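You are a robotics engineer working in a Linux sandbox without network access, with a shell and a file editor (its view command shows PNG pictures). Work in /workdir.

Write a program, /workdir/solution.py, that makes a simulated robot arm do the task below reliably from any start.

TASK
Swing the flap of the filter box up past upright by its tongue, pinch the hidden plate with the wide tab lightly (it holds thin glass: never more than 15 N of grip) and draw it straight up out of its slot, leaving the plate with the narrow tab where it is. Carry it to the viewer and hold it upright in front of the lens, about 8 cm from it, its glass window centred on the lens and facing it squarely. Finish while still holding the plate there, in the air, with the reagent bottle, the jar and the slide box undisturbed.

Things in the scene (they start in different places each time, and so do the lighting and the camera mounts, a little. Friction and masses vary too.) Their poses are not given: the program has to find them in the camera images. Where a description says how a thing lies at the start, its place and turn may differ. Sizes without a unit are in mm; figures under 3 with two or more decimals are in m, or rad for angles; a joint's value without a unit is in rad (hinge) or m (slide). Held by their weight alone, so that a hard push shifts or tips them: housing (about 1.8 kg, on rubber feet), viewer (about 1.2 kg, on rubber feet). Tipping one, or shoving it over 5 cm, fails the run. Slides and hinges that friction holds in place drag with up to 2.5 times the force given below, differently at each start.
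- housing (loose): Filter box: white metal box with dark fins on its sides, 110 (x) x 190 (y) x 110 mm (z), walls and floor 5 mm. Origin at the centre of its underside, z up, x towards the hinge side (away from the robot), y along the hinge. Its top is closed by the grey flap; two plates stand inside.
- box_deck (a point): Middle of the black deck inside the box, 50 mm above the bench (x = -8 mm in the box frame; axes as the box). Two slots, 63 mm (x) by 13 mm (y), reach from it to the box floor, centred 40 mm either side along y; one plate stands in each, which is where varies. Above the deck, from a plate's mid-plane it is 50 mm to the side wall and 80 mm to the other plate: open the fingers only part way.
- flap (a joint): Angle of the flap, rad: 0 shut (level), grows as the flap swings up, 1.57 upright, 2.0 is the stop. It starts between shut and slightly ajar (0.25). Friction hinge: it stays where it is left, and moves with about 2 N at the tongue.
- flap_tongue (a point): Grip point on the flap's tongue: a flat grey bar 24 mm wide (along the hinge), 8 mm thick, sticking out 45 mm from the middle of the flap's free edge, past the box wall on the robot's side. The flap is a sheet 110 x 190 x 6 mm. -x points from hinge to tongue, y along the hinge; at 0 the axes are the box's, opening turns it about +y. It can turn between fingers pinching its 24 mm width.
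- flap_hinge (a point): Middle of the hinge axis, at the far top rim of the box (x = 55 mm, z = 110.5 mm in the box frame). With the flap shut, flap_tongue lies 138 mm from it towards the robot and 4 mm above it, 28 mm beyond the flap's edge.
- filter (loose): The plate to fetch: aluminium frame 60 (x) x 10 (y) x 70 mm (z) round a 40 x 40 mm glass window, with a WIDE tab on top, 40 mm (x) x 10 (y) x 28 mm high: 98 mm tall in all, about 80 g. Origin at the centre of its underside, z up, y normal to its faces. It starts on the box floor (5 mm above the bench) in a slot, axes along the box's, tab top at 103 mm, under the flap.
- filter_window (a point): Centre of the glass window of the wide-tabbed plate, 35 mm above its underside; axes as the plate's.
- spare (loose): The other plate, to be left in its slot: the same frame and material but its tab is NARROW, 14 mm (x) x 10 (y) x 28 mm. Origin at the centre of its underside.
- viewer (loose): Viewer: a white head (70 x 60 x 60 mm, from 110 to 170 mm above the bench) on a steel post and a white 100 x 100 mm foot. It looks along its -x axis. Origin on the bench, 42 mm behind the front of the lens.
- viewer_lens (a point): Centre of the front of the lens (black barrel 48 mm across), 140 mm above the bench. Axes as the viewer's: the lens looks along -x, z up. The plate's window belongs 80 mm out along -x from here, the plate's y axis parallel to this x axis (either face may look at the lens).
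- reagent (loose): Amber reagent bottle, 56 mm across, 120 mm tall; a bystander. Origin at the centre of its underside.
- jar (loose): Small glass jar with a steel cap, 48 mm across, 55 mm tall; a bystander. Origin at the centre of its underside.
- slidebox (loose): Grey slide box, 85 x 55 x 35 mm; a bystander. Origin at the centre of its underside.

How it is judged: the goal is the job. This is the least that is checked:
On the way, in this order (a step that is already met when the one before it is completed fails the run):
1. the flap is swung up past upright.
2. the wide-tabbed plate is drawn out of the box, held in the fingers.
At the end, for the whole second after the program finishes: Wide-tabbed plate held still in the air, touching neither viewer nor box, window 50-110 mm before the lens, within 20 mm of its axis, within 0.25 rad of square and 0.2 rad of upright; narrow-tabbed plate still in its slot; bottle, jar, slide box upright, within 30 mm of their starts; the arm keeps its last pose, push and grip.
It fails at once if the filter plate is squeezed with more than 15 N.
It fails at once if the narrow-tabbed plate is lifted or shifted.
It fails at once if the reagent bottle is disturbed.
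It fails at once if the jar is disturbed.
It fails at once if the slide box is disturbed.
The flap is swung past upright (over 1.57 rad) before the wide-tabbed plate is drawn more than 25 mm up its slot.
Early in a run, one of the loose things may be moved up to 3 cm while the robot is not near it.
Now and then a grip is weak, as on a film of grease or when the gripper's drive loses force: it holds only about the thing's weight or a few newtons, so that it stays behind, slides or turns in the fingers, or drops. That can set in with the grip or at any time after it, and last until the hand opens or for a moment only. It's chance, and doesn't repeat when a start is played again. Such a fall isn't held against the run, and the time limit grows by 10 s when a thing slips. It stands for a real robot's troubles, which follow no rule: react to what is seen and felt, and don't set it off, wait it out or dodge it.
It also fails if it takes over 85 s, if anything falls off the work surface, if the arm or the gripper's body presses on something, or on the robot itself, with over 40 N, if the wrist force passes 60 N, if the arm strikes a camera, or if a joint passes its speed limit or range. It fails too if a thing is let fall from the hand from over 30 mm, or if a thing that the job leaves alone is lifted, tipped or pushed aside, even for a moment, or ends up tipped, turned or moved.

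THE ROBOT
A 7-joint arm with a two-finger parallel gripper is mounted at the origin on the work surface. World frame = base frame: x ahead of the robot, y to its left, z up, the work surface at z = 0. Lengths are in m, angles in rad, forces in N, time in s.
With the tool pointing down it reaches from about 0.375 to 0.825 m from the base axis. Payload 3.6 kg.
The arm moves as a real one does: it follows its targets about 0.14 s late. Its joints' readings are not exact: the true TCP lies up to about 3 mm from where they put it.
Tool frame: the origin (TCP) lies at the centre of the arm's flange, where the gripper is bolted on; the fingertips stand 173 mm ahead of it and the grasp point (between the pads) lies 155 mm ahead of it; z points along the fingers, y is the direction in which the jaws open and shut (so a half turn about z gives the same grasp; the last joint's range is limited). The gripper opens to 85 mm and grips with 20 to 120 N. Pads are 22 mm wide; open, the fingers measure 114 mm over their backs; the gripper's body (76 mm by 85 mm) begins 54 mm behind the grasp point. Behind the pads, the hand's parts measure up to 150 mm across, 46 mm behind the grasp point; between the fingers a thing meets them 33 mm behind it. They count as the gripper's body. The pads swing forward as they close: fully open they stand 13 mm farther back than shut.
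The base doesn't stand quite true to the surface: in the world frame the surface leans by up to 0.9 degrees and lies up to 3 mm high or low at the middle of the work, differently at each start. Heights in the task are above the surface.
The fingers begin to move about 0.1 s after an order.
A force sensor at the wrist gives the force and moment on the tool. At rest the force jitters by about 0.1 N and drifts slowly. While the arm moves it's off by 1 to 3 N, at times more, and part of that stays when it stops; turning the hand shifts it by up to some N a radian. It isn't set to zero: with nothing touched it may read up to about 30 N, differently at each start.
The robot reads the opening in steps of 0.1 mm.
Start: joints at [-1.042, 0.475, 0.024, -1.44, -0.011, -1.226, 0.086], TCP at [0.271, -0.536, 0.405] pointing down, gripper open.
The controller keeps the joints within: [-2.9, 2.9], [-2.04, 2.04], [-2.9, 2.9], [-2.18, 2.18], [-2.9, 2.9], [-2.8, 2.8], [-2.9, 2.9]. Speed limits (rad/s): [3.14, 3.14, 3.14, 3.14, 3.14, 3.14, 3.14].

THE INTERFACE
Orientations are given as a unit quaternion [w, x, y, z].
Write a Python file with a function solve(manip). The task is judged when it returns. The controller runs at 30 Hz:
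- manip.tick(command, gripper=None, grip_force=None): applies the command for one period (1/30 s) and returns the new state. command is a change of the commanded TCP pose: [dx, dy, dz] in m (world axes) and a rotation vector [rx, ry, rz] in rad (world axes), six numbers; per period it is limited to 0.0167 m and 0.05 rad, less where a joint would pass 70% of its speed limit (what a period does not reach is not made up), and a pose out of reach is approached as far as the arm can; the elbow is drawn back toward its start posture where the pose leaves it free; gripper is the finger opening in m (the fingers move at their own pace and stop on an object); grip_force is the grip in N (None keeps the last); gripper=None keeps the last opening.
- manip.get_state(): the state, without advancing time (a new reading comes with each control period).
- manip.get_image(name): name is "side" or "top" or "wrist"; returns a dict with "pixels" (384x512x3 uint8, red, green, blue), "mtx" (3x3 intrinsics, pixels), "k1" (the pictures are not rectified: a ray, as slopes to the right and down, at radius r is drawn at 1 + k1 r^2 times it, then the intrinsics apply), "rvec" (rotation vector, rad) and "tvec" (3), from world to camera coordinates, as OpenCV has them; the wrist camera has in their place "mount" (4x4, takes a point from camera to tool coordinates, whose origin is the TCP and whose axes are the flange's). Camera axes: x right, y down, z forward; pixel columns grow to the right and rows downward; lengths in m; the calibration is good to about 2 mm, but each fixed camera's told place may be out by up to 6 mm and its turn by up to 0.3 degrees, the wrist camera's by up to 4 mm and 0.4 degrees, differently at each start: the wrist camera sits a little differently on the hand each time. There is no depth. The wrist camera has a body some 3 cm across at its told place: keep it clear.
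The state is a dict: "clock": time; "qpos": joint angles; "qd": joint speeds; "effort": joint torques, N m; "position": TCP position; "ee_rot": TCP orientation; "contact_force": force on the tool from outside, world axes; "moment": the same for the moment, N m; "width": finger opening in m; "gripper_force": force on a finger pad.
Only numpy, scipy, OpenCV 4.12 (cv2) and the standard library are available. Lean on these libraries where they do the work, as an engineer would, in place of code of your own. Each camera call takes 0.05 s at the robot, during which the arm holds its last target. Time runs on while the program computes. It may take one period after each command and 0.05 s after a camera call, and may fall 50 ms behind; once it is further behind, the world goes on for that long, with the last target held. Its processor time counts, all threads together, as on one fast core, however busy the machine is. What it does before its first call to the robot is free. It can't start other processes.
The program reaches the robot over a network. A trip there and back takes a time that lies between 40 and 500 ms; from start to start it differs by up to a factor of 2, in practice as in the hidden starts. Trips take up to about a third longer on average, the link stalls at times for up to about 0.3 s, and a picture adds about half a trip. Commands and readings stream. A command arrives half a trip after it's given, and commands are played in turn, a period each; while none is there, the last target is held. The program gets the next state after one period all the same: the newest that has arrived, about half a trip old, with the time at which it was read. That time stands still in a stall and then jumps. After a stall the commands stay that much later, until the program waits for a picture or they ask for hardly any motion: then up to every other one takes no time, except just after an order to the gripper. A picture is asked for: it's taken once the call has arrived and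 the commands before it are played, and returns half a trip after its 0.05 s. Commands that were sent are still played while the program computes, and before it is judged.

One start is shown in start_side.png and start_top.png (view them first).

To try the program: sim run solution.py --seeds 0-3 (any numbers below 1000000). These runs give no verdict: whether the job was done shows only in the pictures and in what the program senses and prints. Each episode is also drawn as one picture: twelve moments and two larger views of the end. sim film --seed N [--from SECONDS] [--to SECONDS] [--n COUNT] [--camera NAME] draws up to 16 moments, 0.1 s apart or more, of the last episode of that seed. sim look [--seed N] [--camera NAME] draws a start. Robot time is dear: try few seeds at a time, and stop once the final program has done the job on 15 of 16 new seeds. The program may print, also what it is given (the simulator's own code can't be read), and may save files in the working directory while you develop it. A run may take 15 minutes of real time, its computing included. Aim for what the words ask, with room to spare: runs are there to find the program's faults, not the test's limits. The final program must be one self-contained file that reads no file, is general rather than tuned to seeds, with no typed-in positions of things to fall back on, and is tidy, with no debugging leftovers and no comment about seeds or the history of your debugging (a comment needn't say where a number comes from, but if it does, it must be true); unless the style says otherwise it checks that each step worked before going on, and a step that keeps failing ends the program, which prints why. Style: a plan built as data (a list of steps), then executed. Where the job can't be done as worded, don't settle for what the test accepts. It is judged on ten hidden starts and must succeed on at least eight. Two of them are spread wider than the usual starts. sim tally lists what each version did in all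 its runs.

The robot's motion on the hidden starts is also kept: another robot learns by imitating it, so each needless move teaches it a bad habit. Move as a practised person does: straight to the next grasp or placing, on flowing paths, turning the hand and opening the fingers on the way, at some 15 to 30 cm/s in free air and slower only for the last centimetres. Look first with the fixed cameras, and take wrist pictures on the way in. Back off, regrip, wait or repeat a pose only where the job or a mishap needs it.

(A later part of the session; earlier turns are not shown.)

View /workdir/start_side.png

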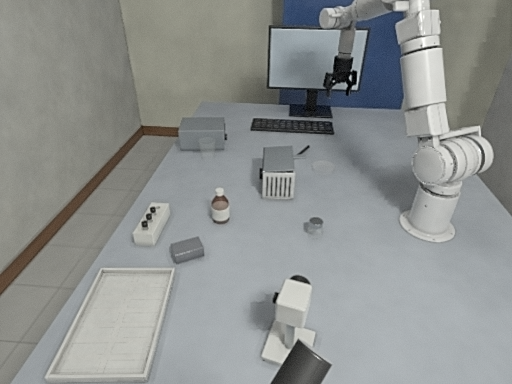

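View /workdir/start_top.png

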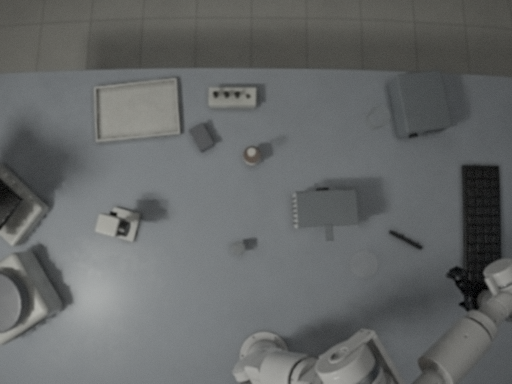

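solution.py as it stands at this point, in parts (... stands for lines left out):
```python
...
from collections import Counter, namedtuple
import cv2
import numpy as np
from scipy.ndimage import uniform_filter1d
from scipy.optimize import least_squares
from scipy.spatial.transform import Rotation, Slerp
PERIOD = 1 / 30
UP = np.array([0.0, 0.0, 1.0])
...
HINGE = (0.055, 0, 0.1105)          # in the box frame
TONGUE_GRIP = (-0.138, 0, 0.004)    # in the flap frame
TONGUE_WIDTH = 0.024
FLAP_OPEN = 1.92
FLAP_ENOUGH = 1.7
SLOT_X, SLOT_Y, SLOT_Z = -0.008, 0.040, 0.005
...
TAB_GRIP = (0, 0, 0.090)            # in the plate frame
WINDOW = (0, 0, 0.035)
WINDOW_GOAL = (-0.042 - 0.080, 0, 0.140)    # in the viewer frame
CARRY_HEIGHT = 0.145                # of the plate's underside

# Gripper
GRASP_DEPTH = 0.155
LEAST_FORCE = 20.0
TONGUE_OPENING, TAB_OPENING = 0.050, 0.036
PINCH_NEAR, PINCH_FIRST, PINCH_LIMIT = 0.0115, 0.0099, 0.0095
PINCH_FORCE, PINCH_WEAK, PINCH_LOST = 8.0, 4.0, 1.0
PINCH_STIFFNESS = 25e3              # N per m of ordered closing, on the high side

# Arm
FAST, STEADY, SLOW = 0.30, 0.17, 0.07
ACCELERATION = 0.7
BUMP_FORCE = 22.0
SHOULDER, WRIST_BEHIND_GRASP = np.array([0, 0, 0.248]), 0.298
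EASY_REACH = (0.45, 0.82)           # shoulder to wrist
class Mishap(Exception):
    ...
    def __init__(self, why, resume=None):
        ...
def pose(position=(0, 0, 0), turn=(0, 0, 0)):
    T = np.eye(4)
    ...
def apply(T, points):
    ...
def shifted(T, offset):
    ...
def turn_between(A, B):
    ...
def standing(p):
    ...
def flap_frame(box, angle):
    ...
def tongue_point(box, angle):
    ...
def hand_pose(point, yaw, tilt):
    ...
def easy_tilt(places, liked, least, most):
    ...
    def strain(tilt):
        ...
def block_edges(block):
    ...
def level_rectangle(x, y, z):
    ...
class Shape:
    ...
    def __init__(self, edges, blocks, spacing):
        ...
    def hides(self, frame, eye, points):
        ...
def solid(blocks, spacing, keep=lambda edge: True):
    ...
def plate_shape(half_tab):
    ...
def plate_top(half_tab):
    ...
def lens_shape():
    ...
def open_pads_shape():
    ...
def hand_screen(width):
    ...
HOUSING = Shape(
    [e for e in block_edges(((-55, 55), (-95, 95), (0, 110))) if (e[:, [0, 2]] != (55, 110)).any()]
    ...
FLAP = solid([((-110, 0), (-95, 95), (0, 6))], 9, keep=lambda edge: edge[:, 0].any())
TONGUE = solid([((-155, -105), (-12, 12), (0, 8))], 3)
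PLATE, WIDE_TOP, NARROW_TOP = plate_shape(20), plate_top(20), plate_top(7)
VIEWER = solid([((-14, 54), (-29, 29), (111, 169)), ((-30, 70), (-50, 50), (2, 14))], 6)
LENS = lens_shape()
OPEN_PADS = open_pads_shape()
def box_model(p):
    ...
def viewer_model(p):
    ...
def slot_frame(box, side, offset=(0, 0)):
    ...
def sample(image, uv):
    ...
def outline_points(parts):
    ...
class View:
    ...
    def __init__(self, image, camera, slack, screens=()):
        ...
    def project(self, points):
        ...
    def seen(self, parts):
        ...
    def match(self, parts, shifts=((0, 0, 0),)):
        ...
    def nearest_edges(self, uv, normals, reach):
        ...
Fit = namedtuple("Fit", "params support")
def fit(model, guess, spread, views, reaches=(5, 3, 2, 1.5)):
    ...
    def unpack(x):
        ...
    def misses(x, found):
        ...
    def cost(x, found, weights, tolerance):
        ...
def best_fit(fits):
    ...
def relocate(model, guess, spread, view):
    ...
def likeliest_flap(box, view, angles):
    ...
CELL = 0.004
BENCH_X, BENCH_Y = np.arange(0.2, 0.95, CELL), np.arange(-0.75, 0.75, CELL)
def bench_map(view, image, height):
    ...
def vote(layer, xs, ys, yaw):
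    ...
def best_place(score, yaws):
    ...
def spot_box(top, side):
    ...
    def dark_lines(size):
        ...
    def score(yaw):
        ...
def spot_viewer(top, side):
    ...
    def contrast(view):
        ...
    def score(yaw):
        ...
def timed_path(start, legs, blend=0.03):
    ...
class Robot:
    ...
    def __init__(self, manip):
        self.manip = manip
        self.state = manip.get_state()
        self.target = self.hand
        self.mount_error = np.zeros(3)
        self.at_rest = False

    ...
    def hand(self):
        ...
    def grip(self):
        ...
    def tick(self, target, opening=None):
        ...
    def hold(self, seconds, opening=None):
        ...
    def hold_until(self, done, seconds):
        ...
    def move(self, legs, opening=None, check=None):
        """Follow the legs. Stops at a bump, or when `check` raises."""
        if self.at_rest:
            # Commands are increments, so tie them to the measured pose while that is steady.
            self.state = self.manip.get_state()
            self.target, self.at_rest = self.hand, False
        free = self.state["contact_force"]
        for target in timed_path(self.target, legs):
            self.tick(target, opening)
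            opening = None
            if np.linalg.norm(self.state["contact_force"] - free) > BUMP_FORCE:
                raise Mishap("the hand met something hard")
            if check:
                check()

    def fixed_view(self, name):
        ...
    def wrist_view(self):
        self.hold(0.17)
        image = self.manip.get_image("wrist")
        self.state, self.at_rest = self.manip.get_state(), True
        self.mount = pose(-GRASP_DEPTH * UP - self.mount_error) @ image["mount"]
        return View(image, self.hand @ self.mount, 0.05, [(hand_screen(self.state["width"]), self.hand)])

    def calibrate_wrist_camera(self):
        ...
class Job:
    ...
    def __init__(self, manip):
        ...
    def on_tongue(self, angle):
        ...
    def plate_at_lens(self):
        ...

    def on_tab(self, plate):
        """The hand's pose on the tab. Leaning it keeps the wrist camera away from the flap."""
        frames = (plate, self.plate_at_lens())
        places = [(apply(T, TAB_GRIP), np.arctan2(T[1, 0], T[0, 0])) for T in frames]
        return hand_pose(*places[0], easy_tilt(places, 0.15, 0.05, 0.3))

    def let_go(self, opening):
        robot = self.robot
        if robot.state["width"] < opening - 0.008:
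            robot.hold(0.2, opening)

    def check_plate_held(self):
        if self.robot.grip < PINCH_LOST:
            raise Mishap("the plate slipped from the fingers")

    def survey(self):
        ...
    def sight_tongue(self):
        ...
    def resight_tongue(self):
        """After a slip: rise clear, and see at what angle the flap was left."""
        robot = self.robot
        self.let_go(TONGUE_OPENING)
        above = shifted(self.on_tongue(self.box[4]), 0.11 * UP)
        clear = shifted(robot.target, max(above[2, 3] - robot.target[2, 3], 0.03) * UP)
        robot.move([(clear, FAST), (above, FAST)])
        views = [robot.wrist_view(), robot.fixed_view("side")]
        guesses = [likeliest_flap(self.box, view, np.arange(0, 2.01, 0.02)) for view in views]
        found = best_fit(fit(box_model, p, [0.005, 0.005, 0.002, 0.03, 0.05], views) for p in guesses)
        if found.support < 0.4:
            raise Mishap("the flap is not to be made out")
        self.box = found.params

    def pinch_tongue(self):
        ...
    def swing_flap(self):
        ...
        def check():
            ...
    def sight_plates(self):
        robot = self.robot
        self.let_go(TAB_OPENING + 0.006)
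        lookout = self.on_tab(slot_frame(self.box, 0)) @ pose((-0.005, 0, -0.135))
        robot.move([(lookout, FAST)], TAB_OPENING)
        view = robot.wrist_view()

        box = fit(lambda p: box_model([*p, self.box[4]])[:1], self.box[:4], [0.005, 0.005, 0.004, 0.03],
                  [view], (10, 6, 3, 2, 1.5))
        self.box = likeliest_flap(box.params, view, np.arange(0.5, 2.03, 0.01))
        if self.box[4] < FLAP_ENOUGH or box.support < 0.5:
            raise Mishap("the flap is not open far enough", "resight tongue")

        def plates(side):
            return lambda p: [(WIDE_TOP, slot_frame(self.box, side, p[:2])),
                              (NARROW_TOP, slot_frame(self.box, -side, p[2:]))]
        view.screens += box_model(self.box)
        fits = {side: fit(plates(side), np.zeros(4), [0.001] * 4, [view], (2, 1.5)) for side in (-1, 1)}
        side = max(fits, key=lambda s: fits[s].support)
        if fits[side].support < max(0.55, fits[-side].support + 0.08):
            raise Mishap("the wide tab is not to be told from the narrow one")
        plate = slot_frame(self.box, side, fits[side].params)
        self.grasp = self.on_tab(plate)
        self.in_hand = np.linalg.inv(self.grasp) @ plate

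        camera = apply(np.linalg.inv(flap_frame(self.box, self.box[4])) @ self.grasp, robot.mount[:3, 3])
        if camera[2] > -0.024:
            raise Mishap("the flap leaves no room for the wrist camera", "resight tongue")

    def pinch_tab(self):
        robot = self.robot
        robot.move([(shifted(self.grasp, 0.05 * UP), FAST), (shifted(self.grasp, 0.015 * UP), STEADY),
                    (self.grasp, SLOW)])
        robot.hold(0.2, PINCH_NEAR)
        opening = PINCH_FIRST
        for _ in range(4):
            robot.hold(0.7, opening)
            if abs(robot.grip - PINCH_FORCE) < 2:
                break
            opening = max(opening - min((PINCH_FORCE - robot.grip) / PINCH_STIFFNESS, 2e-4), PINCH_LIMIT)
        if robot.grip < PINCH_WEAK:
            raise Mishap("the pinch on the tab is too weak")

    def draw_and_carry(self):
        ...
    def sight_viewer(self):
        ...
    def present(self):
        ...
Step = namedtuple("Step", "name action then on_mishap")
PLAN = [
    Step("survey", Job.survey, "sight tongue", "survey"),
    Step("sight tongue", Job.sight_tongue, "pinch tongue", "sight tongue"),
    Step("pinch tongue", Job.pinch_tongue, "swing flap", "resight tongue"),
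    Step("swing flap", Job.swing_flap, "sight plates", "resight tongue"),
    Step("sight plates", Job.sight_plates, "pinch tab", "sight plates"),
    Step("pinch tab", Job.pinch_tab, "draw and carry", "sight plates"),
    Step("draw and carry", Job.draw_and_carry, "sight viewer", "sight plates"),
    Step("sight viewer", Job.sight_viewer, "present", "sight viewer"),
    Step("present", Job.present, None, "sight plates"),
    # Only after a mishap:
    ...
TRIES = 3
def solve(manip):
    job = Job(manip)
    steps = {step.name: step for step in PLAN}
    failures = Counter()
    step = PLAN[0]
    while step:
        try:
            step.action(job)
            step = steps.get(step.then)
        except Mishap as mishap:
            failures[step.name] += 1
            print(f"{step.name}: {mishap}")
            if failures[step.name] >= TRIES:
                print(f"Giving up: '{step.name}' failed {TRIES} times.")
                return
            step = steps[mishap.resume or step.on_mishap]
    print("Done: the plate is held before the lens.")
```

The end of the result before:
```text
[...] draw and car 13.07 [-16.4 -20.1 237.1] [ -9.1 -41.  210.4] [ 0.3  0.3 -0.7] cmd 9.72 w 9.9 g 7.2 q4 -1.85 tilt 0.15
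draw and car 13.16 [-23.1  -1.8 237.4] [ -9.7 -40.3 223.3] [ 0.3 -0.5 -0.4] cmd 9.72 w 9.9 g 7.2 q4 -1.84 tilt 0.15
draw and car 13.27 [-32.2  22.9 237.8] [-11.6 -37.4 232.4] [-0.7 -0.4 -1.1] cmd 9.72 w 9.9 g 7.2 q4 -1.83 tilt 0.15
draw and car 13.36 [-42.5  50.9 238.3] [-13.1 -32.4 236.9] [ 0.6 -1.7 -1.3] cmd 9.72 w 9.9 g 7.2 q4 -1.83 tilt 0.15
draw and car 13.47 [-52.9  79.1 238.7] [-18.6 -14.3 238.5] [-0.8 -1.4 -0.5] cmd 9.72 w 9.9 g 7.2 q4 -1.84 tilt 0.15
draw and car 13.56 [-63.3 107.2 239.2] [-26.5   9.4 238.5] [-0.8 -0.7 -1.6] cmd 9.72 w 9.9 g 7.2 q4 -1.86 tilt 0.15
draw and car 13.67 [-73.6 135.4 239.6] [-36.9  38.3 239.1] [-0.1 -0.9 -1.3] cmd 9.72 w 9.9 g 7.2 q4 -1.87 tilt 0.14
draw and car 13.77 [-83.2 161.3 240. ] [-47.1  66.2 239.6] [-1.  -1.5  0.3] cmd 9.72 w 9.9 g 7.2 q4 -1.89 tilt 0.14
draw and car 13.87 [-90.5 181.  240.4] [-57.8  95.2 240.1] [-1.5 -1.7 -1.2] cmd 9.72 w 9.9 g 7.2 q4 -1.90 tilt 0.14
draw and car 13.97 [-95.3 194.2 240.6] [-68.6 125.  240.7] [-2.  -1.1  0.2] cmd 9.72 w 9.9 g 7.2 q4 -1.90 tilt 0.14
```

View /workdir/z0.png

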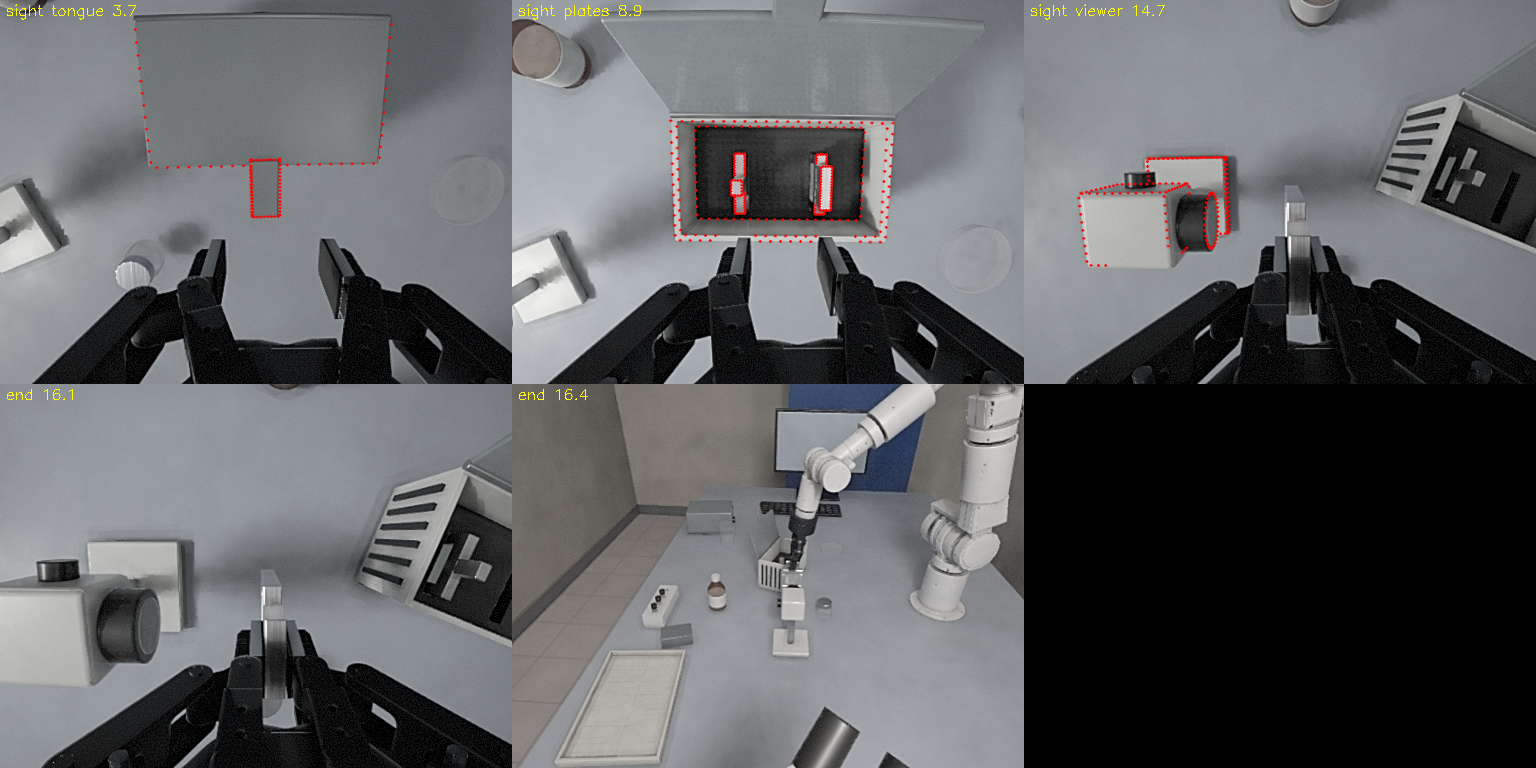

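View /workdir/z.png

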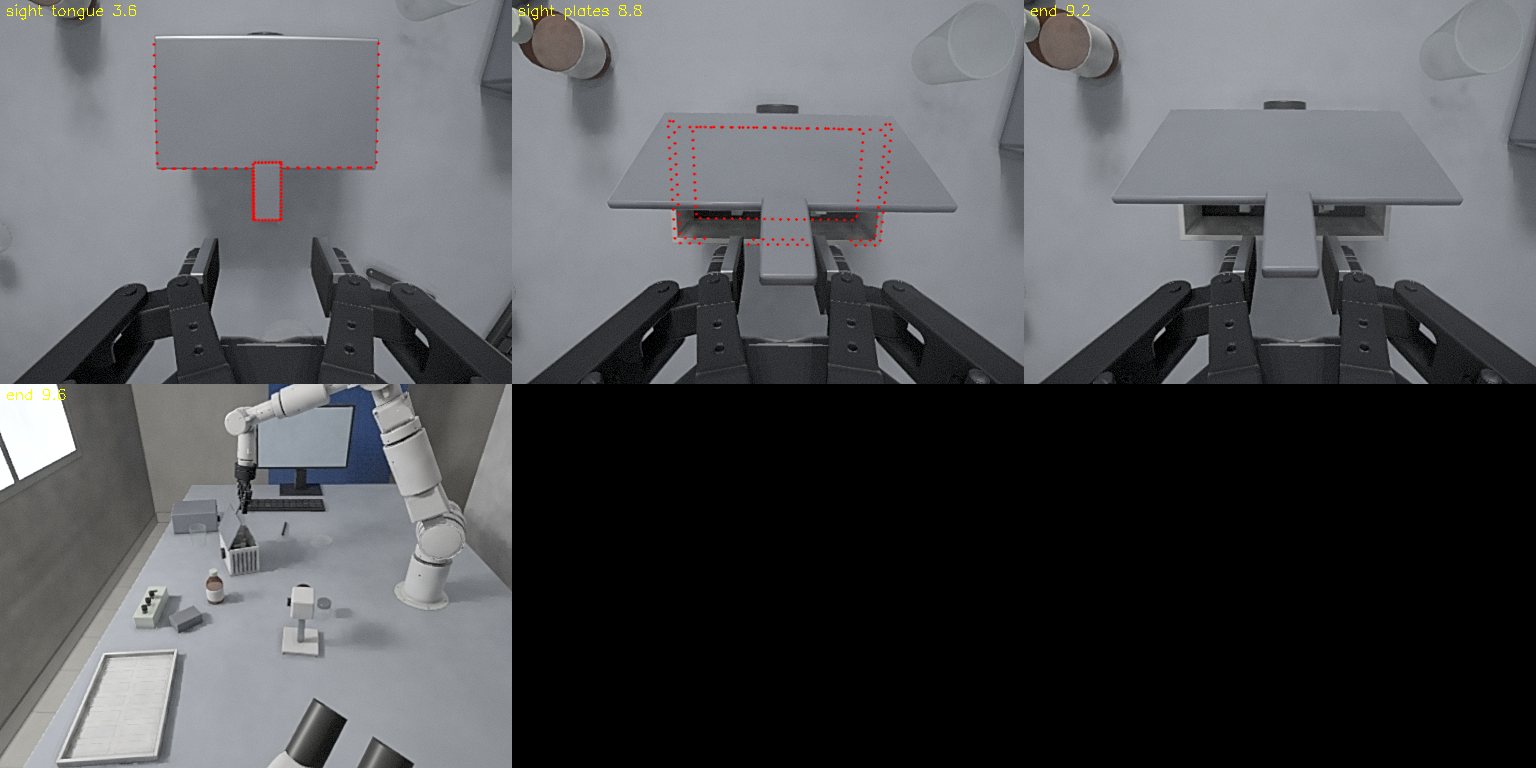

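```bash
cd /workdir; cat > t8.py <<'E'
import pickle,numpy as np,solution as S
from solution import *
np.set_printoptions(precision=4,suppress=True,linewidth=200)
q=[-1.042, 0.475, 0.024, -1.44, -0.011, -1.226, 0.086]
R=Rotation.from_euler('ZYZ',q[:3])*Rotation.from_euler('YZY',[-q[3],q[4],-q[5]])*Rotation.from_euler('Z',q[6]); print(R.as_matrix(), R.as_quat())
def tool(s): return pose(s['position'],Rotation.from_quat(np.roll(s['ee_rot'],-1)).as_rotvec())
for t in('511_118','632_195'):
    d=pickle.load(open(f'data/r{t}.pkl','rb')); s0=d['pics'][0][3]; print(tool(s0)[:3,:3].ravel(), s0['position'])
    q=s0['qpos'];print((Rotation.from_euler('ZYZ',q[:3])*Rotation.from_euler('YZY',[-q[3],q[4],-q[5]])*Rotation.from_euler('Z',q[6])).as_matrix().ravel())
    L=[l for l in d['log'] if l[0]=='sight tongue']; T=L[-1][3]@pose((0,0,-.155)); T[:3,3]+=np.array([.271,-.536,.405])-s0['position']
    for s in [l[2] for l in L[-4:]]+[d['pics'][3][3]]+[l[2] for l in d['log'][len(L):len(L)+8]]: print(round(s['clock'],2),(s['position']-T[:3,3])*1e3,turn_between(T,tool(s)),s['qd'].round(2))
E
python3 t8.py
```

```text
[[-0.451   0.8925  0.0009]
 [ 0.8925  0.451  -0.0003]
 [-0.0007  0.0007 -1.    ]] [0.5239 0.8518 0.0001 0.0005]
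[ 0.4555 -0.8902  0.002  -0.8902 -0.4555  0.0053 -0.0038 -0.0041 -1.    ] [ 0.2745 -0.5343  0.4021]
[-0.4552  0.8904  0.002   0.8904  0.4552  0.0053  0.0038  0.0041 -1.    ]
3.28 [ -6.9304 -19.032    2.2817] [-0.0044 -0.0059 -0.0392] [ 0.34 -0.    0.06  0.   -0.02  0.02  0.13]
3.32 [ -5.4156 -14.0658   2.307 ] [-0.0047 -0.0067 -0.0308] [ 0.3  -0.    0.03  0.   -0.01  0.02  0.11]
3.35 [-4.2205 -9.8451  2.3239] [-0.005  -0.0074 -0.0236] [ 0.27 -0.    0.01 -0.   -0.01  0.02  0.08]
3.38 [-3.304  -6.4209  2.2678] [-0.0053 -0.0075 -0.0175] [ 0.22  0.02 -0.   -0.   -0.02  0.01  0.06]
3.73 [-1.2511  0.5202 -0.4233] [-0.0067 -0.0003 -0.0045] [ 0.03  0.01 -0.04  0.02  0.01  0.01 -0.01]
3.83 [-0.9128  0.3962 -0.4228] [-0.0061 -0.001  -0.005 ] [ 0.01  0.01 -0.01  0.01  0.01  0.   -0.  ]
3.88 [-0.823   0.3556 -0.4187] [-0.0059 -0.0012 -0.0051] [ 0.    0.   -0.01  0.01  0.    0.   -0.  ]
3.92 [-0.7465  0.3285 -0.407 ] [-0.0058 -0.0013 -0.0052] [ 0.  0. -0.  0.  0.  0. -0.]
3.95 [-0.7009  0.313  -0.4   ] [-0.0057 -0.0014 -0.0053] [ 0.  0. -0.  0.  0.  0. -0.]
3.98 [-0.6612  0.3147 -0.3959] [-0.0057 -0.0015 -0.0053] [ 0.  0. -0.  0.  0.  0. -0.]
4.02 [-0.6168  0.3132 -0.3853] [-0.0056 -0.0016 -0.0053] [ 0.  0. -0.  0.  0.  0. -0.]
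4.05 [-0.5858  0.3183 -0.3761] [-0.0055 -0.0017 -0.0053] [ 0.01  0.   -0.01  0.    0.    0.   -0.  ]
4.08 [-0.5579  0.3195 -0.3869] [-0.0055 -0.0018 -0.0053] [ 0.02  0.   -0.02  0.    0.01  0.   -0.01]
[ 0.4502 -0.8929  0.0023 -0.8929 -0.4501  0.0049 -0.0033 -0.0043 -1.    ] [ 0.2705 -0.5364  0.4021]
[-0.4498  0.8931  0.0023  0.8931  0.4498  0.0049  0.0033  0.0043 -1.    ]
3.16 [-16.3343 -11.183    1.3341] [-0.0031 -0.0042 -0.0695] [ 0.29  0.11  0.12  0.18  0.01 -0.02 -0.26]
3.19 [-11.7621  -6.5659   1.2741] [-0.0028 -0.0085 -0.0505] [ 0.21  0.1   0.06  0.15 -0.04  0.09 -0.23]
3.23 [-8.6633 -3.952   1.2865] [-0.0036 -0.0091 -0.0362] [ 0.16  0.1   0.    0.13 -0.05 -0.07 -0.21]
3.26 [-6.4148 -2.0735  1.136 ] [-0.004  -0.0082 -0.0249] [ 0.14  0.09 -0.01  0.12 -0.02 -0.05 -0.18]
3.63 [-2.7472 -3.0343 -0.1542] [-0.0044 -0.0001 -0.0054] [-0.03  0.01 -0.03  0.    0.02  0.03 -0.01]
3.76 [-2.9318 -3.9558 -0.2744] [-0.0037 -0.0003 -0.007 ] [ 0.04  0.    0.    0.    0.02 -0.   -0.  ]
3.78 [-2.7139 -3.4401 -0.2917] [-0.0034 -0.0004 -0.0062] [ 0.03  0.    0.    0.    0.01  0.01 -0.  ]
3.83 [-2.3193 -2.7385 -0.2865] [-0.0034 -0.0011 -0.005 ] [ 0.03  0.    0.    0.    0.    0.02 -0.  ]
3.86 [-2.0586 -2.2847 -0.2886] [-0.0034 -0.0016 -0.0042] [ 0.02  0.    0.    0.    0.    0.01 -0.  ]
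3.89 [-1.8503 -1.9166 -0.28  ] [-0.0034 -0.0019 -0.0035] [ 0.02  0.    0.    0.   -0.    0.01  0.  ]
3.92 [-1.66   -1.5796 -0.2867] [-0.0034 -0.0022 -0.0029] [ 0.02  0.   -0.    0.    0.    0.01  0.  ]
3.93 [-1.6204 -1.5077 -0.2815] [-0.0034 -0.0023 -0.0028] [ 0.02  0.    0.    0.    0.    0.01 -0.  ]
3.97 [-1.4536 -1.2058 -0.291 ] [-0.0034 -0.0026 -0.0023] [ 0.02  0.   -0.    0.    0.01  0.01  0.  ]
```

```bash
cd /workdir; python3 - <<'E'
s=open('solution.py').read()
def rep(a,b):
    global s
    assert s.count(a)==1,a
    s=s.replace(a,b)
rep("""PINCH_NEAR, PINCH_FIRST, PINCH_LIMIT = 0.0115, 0.0099, 0.0095
PINCH_FORCE, PINCH_WEAK, PINCH_LOST = 8.0, 4.0, 1.0
PINCH_STIFFNESS = 25e3              # N per m of ordered closing, on the high side
""","""PINCH_NEAR, PINCH_OPENING, PINCH_LIMIT = 0.0110, 0.00968, 0.00955
PINCH_FORCE, PINCH_WEAK, PINCH_LOST = 8.5, 4.0, 1.0
PINCH_STIFFNESS = 21e3              # N per m of ordered closing
""")
rep("# Arm\n","# Arm\nSTART_TCP, START_YAW = (0.271, -0.536, 0.405), -1.103     # the controller's first target\n")
rep("""        self.target = self.hand
        self.mount_error = np.zeros(3)
        self.at_rest = False
""","""        self.target = hand_pose(START_TCP - GRASP_DEPTH * UP, START_YAW, 0)
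        self.free_force = self.state["contact_force"]
        self.mount_error = np.zeros(3)
        self.mount = None
""")
rep("""        if self.at_rest:
            # Commands are increments, so tie them to the measured pose while that is steady.
            self.state = self.manip.get_state()
            self.target, self.at_rest = self.hand, False
        free = self.state["contact_force"]
""","")
rep('["contact_force"] - free)','["contact_force"] - self.free_force)')
rep("""        self.state, self.at_rest = self.manip.get_state(), True
        self.mount = pose(-GRASP_DEPTH * UP - self.mount_error) @ image["mount"]
        return View(image, self.hand @ self.mount, 0.05, [(hand_screen(self.state["width"]), self.hand)])
""","""        self.state = self.manip.get_state()
        self.free_force = self.state["contact_force"]
        self.mount = pose(-GRASP_DEPTH * UP - self.mount_error) @ image["mount"]
        view = View(image, self.hand @ self.mount, 0.05, [(hand_screen(self.state["width"]), self.hand)])
        if np.linalg.norm(self.hand[:3, 3] - self.target[:3, 3]) > 0.012:
            # Commands are increments, and what the controller could not reach is not made up.
            self.hold(0.7)
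            self.target = self.hand
        return view
""")
rep("""    def let_go(self, opening):
        robot = self.robot
        if robot.state["width"] < opening - 0.008:
            robot.hold(0.2, opening)
""","""    def let_go(self, opening):
        if self.robot.state["width"] < opening - 0.005:
            self.robot.hold(0.25, opening)
""")
rep("""        self.let_go(TAB_OPENING + 0.006)
""","""        self.let_go(TONGUE_OPENING)
""")
rep("""        robot.move([(lookout, FAST)], TAB_OPENING)
""","""        off_tongue = shifted(robot.target, standing(self.box)[:3, :3] @ (-0.035, 0, 0.015))
        robot.move([(off_tongue, FAST), (lookout, FAST)])
""")
rep("""                    (self.grasp, SLOW)])
        robot.hold(0.2, PINCH_NEAR)
        opening = PINCH_FIRST
        for _ in range(4):
            robot.hold(0.7, opening)
            if abs(robot.grip - PINCH_FORCE) < 2:
                break
            opening = max(opening - min((PINCH_FORCE - robot.grip) / PINCH_STIFFNESS, 2e-4), PINCH_LIMIT)
""","""                    (self.grasp, SLOW)], TAB_OPENING)
        robot.hold(0.3, PINCH_NEAR)
        robot.hold(PERIOD, PINCH_OPENING)
        robot.hold_until(lambda: robot.grip > PINCH_WEAK, 1.2)
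        robot.hold(0.1)
        if abs(robot.grip - PINCH_FORCE) > 2.5:
            robot.hold(0.7, max(PINCH_OPENING + (robot.grip - PINCH_FORCE) / PINCH_STIFFNESS, PINCH_LIMIT))
""")
rep("""            step = steps[mishap.resume""","""            job.robot.hold(0.5)     # let the commands already sent run out
            step = steps[mishap.resume""")
open('solution.py','w').write(s)
E
sim run dev.py --seeds 1-6
```

```text
seed 1: ran (25.46 s, 0.92 s of it while the program computed)
  peaks (forces smoothed over 0.04 s; joint_speed as a share of its limit): {'wrist_N': 16.87, 'joint_speed': 0.29}
  printed:
    [survey] t=0.0 dF=[0. 0. 0.] grip end 0.0 max 0.0 w=85.5 cmd=0.00 sup [1.0, 0.7, 0.72, 0.81, 0.77] [ 0.6327 -0.195  -0.003   0.3257  0.2074] [0.3952 0.2426 0.0022 1.4903]
    [sight tongue] t=3.7 dF=[2.7 5.9 2.1] grip end 0.0 max 0.0 w=50.0 cmd=50.00 sup [0.76, 0.77] [ 0.6289 -0.2041 -0.0055  0.3262  0.1996] 
    [pinch tongue] t=5.3 dF=[1.  1.6 2.2] grip end 25.4 max 25.4 w=23.5 cmd=0.00 sup []  
    [swing flap] t=7.0 dF=[ -8.3   4.  -10.1] grip end 30.1 max 30.1 w=23.5 cmd=0.00 sup []  
    [sight plates] t=8.8 dF=[  5.1  -2.9 -12.8] grip end 0.0 max 31.5 w=50.0 cmd=50.00 sup [0.61] [ 0.6343 -0.2016 -0.0023  0.3322  1.36  ] 
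    sight plates: the flap is not open far enough
    [resight tongue] t=11.3 dF=[1.8 1.7 1.8] grip end 0.0 max 0.0 w=50.0 cmd=50.00 sup [0.56, 0.81] [ 0.6322 -0.2069 -0.0054  0.3217  1.3657] 
    [pinch tongue] t=13.3 dF=[-3.2  6.5  6.4] grip end 25.6 max 25.6 w=23.6 cmd=0.00 sup []  
    [swing flap] t=14.1 dF=[-5.7  4.5  8.6] grip end 25.5 max 25.7 w=23.6 cmd=0.00 sup []  
    [sight plates] t=15.9 dF=[  4.7   3.  -15.2] grip end 0.0 max 26.3 w=50.0 cmd=50.00 sup [0.37] [ 0.6308 -0.2048 -0.0018  0.2969  1.22  ] 
    sight plates: the flap is not open far enough
    [resight tongue] t=18.3 dF=[ 1.5 -1.1 -1.5] grip end 0.0 max 0.0 w=50.0 cmd=50.00 sup [0.59, 0.84] [ 0.627  -0.2091 -0.0051  0.313   1.2591] 
    [pinch tongue] t=20.3 dF=[-3.5  1.8  1.4] grip end 24.5 max 24.5 w=23.6 cmd=0.00 sup []  
    [swing flap] t=21.1 dF=[-5.5  5.2 -4.8] grip end 25.4 max 25.5 w=23.6 cmd=0.00 sup []  
    [sight plates] t=23.0 dF=[  5.8  -1.6 -10.4] grip end 0.0 max 26.0 w=50.0 cmd=50.00 sup [0.23] [ 0.6307 -0.2055 -0.0013  0.2824  1.01  ] 
    sight plates: the flap is not open far enough
    Giving up: 'sight plates' failed 3 times.
    tag 632_195
seed 2: ran (19.46 s, 0.68 s of it while the program computed)
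  peaks (forces smoothed over 0.04 s; joint_speed as a share of its limit): {'wrist_N': 22.8, 'joint_speed': 0.3}
  printed:
    [survey] t=0.0 dF=[0. 0. 0.] grip end 0.0 max 0.0 w=85.5 cmd=0.00 sup [1.0, 0.82, 0.81, 0.76, 0.77] [ 0.4533 -0.3147 -0.0012 -0.259   0.0892] [ 0.4059  0.2708 -0.0027  1.6955]
    [sight tongue] t=3.3 dF=[-2.8  2.6 -1.9] grip end 0.0 max 0.0 w=50.0 cmd=50.00 sup [0.8, 0.8] [ 0.4438 -0.3172 -0.0063 -0.2776  0.1357] 
    [pinch tongue] t=4.9 dF=[-1.5  4.2  1.3] grip end 26.2 max 26.2 w=23.5 cmd=0.00 sup []  
    [swing flap] t=6.7 dF=[ -6.4   3.2 -11.8] grip end 28.9 max 28.9 w=23.5 cmd=0.00 sup []  
    [sight plates] t=8.7 dF=[ 5.2 -4.9  8.1] grip end 0.0 max 30.9 w=50.0 cmd=50.00 sup [0.81] [ 0.4418 -0.317  -0.0062 -0.2839  1.43  ] 
    sight plates: the flap is not open far enough
    [resight tongue] t=11.3 dF=[-1.2  1.5 -1.4] grip end 0.0 max 0.0 w=50.0 cmd=50.00 sup [0.84, 0.71] [ 0.4409 -0.3173 -0.0087 -0.2902  1.4323] 
    [pinch tongue] t=13.4 dF=[ 1.4 -2.5  1.6] grip end 24.3 max 24.3 w=23.6 cmd=0.00 sup []  
    [swing flap] t=14.2 dF=[-8.1 -3.  13.1] grip end 25.1 max 25.5 w=23.6 cmd=0.00 sup []  
    [sight plates] t=14.5 dF=[ 4.2 -1.6  5.4] grip end 25.7 max 25.8 w=23.6 cmd=50.00 sup [] [ 0.4409 -0.3173 -0.0087 -0.2902  1.92  ] 
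    sight plates: the hand met something hard
    [sight plates] t=16.7 dF=[-2.3 -1.6  1.8] grip end 0.0 max 0.0 w=50.0 cmd=50.00 sup [0.63] [ 0.4372 -0.3153 -0.0061 -0.2834  1.33  ] 
    sight plates: the flap is not open far enough
    Giving up: 'sight plates' failed 3 times.
    tag 453_314
seed 3: ran (17.92 s, 0.53 s of it while the program computed)
  peaks (forces smoothed over 0.04 s; joint_speed as a share of its limit): {'wrist_N': 12.58, 'joint_speed': 0.28}
  printed:
    [survey] t=0.0 dF=[0. 0. 0.] grip end 0.0 max 0.0 w=85.5 cmd=0.00 sup [1.0, 0.76, 0.77, 0.68, 0.8] [ 0.4994 -0.2223  0.0001  0.0471  0.1414] [ 0.5553  0.319  -0.0027  1.6712]
    [sight tongue] t=3.2 dF=[ 2.8  1.9 -2.3] grip end 0.0 max 0.0 w=50.0 cmd=50.00 sup [0.75, 0.83] [ 0.4983 -0.217  -0.0067  0.0676  0.1256] 
    [pinch tongue] t=4.8 dF=[ 3.1 -3.6 -2.1] grip end 25.2 max 25.2 w=23.5 cmd=0.00 sup []  
    [swing flap] t=6.6 dF=[-12.3   4.2  13.8] grip end 31.9 max 31.9 w=23.5 cmd=0.00 sup []  
    [sight plates] t=8.5 dF=[  4.8  -2.2 -12.5] grip end 0.0 max 31.9 w=50.0 cmd=50.00 sup [0.98, 0.96, 0.78] [ 0.5012 -0.2135 -0.0053  0.0696  1.84  ] 
    [pinch tab] t=11.0 dF=[ 1.6 -5.1  2.1] grip end 12.5 max 12.6 w=9.9 cmd=9.55 sup []  
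    [draw and carry] t=14.1 dF=[-3.4  6.7 -3.1] grip end 11.7 max 17.1 w=9.9 cmd=9.55 sup []  
    [sight viewer] t=14.6 dF=[ 1.6 -1.2 -0.5] grip end 11.7 max 11.7 w=9.9 cmd=9.55 sup [0.69, 0.71]  [ 0.5792  0.3172 -0.0052  1.6886]
    [present] t=15.6 dF=[ 1.4 -1.4  1.5] grip end 11.7 max 11.7 w=9.9 cmd=9.55 sup []  
    Done: the plate is held before the lens.
    tag 499_222
seed 4: ran (17.67 s, 0.53 s of it while the program computed)
  peaks (forces smoothed over 0.04 s; joint_speed as a share of its limit): {'wrist_N': 7.49, 'joint_speed': 0.37}
  printed:
    [survey] t=0.0 dF=[0. 0. 0.] grip end 0.0 max 0.0 w=85.5 cmd=0.00 sup [1.0, 0.64, 0.7, 0.8, 0.75] [ 0.6033 -0.1004  0.0018 -0.279   0.1816] [ 0.5126  0.2865 -0.0042  1.8881]
    [sight tongue] t=3.8 dF=[2.9 1.7 1.7] grip end 0.0 max 0.0 w=50.0 cmd=50.00 sup [0.79, 0.88] [ 0.6055 -0.1027 -0.0006 -0.2823  0.1881] 
    [pinch tongue] t=5.6 dF=[ 1.4 -1.5  1.5] grip end 26.1 max 26.1 w=23.5 cmd=0.00 sup []  
    [swing flap] t=7.3 dF=[-5.8  5.  -8.2] grip end 29.7 max 29.7 w=23.5 cmd=0.00 sup []  
    [sight plates] t=9.3 dF=[ 6.   1.1 -4. ] grip end 0.0 max 30.5 w=50.0 cmd=50.00 sup [0.94, 0.97, 0.69] [ 0.6045 -0.1038  0.0019 -0.2845  1.9   ] 
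    [pinch tab] t=11.3 dF=[-1.7  1.6  1.9] grip end 8.6 max 8.6 w=9.9 cmd=9.68 sup []  
    [draw and carry] t=13.8 dF=[-2.4  2.8 -3.9] grip end 8.3 max 9.0 w=9.9 cmd=9.68 sup []  
    [sight viewer] t=14.3 dF=[-0.7  1.1 -1.2] grip end 8.4 max 8.4 w=9.9 cmd=9.68 sup [0.74, 0.74]  [ 0.5247  0.2855 -0.0107  1.918 ]
    [present] t=15.3 dF=[ 0.8 -0.9 -1.7] grip end 8.4 max 8.4 w=9.9 cmd=9.68 sup []  
    Done: the plate is held before the lens.
    tag 603_100
seed 5: ran (17.22 s, 0.56 s of it while the program computed)
  peaks (forces smoothed over 0.04 s; joint_speed as a share of its limit): {'wrist_N': 10.77, 'joint_speed': 0.33}
  printed:
    [survey] t=0.0 dF=[0. 0. 0.] grip end 0.0 max 0.0 w=85.5 cmd=0.00 sup [1.0, 0.8, 0.81, 0.82, 0.74] [ 0.5631 -0.0384  0.002  -0.1414  0.2003] [ 0.4706  0.4197 -0.0014  1.5516]
    [sight tongue] t=3.9 dF=[-1.7 -2.9  2.3] grip end 0.0 max 0.0 w=50.0 cmd=50.00 sup [0.91, 0.79] [ 0.5618 -0.0411 -0.0048 -0.1362  0.2007] 
    [pinch tongue] t=5.4 dF=[ 1.4  1.2 -1.7] grip end 25.2 max 25.2 w=23.6 cmd=0.00 sup []  
    [swing flap] t=7.2 dF=[ -5.3  -4.5 -12.7] grip end 28.5 max 28.5 w=23.6 cmd=0.00 sup []  
    [sight plates] t=9.0 dF=[ 6.3  1.6 -3.2] grip end 0.0 max 28.7 w=50.0 cmd=50.00 sup [0.97, 0.7, 1.0] [ 0.5606 -0.0406 -0.0033 -0.1481  1.96  ] 
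    [pinch tab] t=10.9 dF=[ 1.3 -1.2  2.3] grip end 8.7 max 8.7 w=9.9 cmd=9.68 sup []  
    [draw and carry] t=13.4 dF=[-1.9 -2.4 -6. ] grip end 8.5 max 9.1 w=9.9 cmd=9.68 sup []  
    [sight viewer] t=13.9 dF=[-0.3 -0.8 -0.9] grip end 8.5 max 8.5 w=9.9 cmd=9.68 sup [0.68, 0.75]  [ 0.4403  0.4386 -0.0098  1.5661]
    [present] t=15.0 dF=[1.1 1.1 1.2] grip end 8.5 max 8.5 w=9.9 cmd=9.68 sup []  
    Done: the plate is held before the lens.
    tag 563_38
seed 6: ran (17.04 s, 0.5 s of it while the program computed)
  peaks (forces smoothed over 0.04 s; joint_speed as a share of its limit): {'wrist_N': 8.25, 'joint_speed': 0.31}
  printed:
    [survey] t=0.0 dF=[0. 0. 0.] grip end 0.0 max 0.0 w=85.5 cmd=0.00 sup [1.0, 0.71, 0.73, 0.78, 0.73] [ 0.5032 -0.139  -0.0019 -0.0925  0.2135] [ 0.4005  0.4059 -0.0003  1.3501]
    [sight tongue] t=3.5 dF=[-3.4 -1.5 -2. ] grip end 0.0 max 0.0 w=50.0 cmd=50.00 sup [0.98, 0.98] [ 0.5002 -0.1338 -0.0017 -0.08    0.2439] 
    [pinch tongue] t=5.0 dF=[1.  1.4 1. ] grip end 25.4 max 25.4 w=23.5 cmd=0.00 sup []  
    [swing flap] t=6.7 dF=[-6.9  2.3 -6.5] grip end 29.8 max 29.8 w=23.5 cmd=0.00 sup []  
    [sight plates] t=8.5 dF=[ 4.1 -1.9 -7.6] grip end 0.0 max 30.1 w=50.0 cmd=50.00 sup [0.93, 0.7, 0.98] [ 0.5006 -0.1339  0.001  -0.0813  1.9   ] 
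    [pinch tab] t=10.5 dF=[1.3 2.2 3.2] grip end 8.9 max 8.9 w=9.9 cmd=9.68 sup []  
    [draw and carry] t=13.3 dF=[-2.4 -6.4 -6.7] grip end 8.5 max 9.1 w=9.9 cmd=9.68 sup []  
    [sight viewer] t=13.8 dF=[-0.7  1.   0.7] grip end 8.5 max 8.5 w=9.9 cmd=9.68 sup [0.84, 0.81]  [ 0.4268  0.4092 -0.0077  1.35  ]
    [present] t=14.9 dF=[-1.4  1.7  1.3] grip end 8.5 max 8.5 w=9.9 cmd=9.68 sup []  
    Done: the plate is held before the lens.
    tag 503_138
seed 1 drawn, picture: /workdir/pics/film_21_1.png
seed 2 drawn, picture: /workdir/pics/film_21_2.png
seed 3 drawn, picture: /workdir/pics/film_21_3.png
seed 4 drawn, picture: /workdir/pics/film_21_4.png
seed 5 drawn, picture: /workdir/pics/film_21_5.png
seed 6 drawn, picture: /workdir/pics/film_21_6.png
6 run
```

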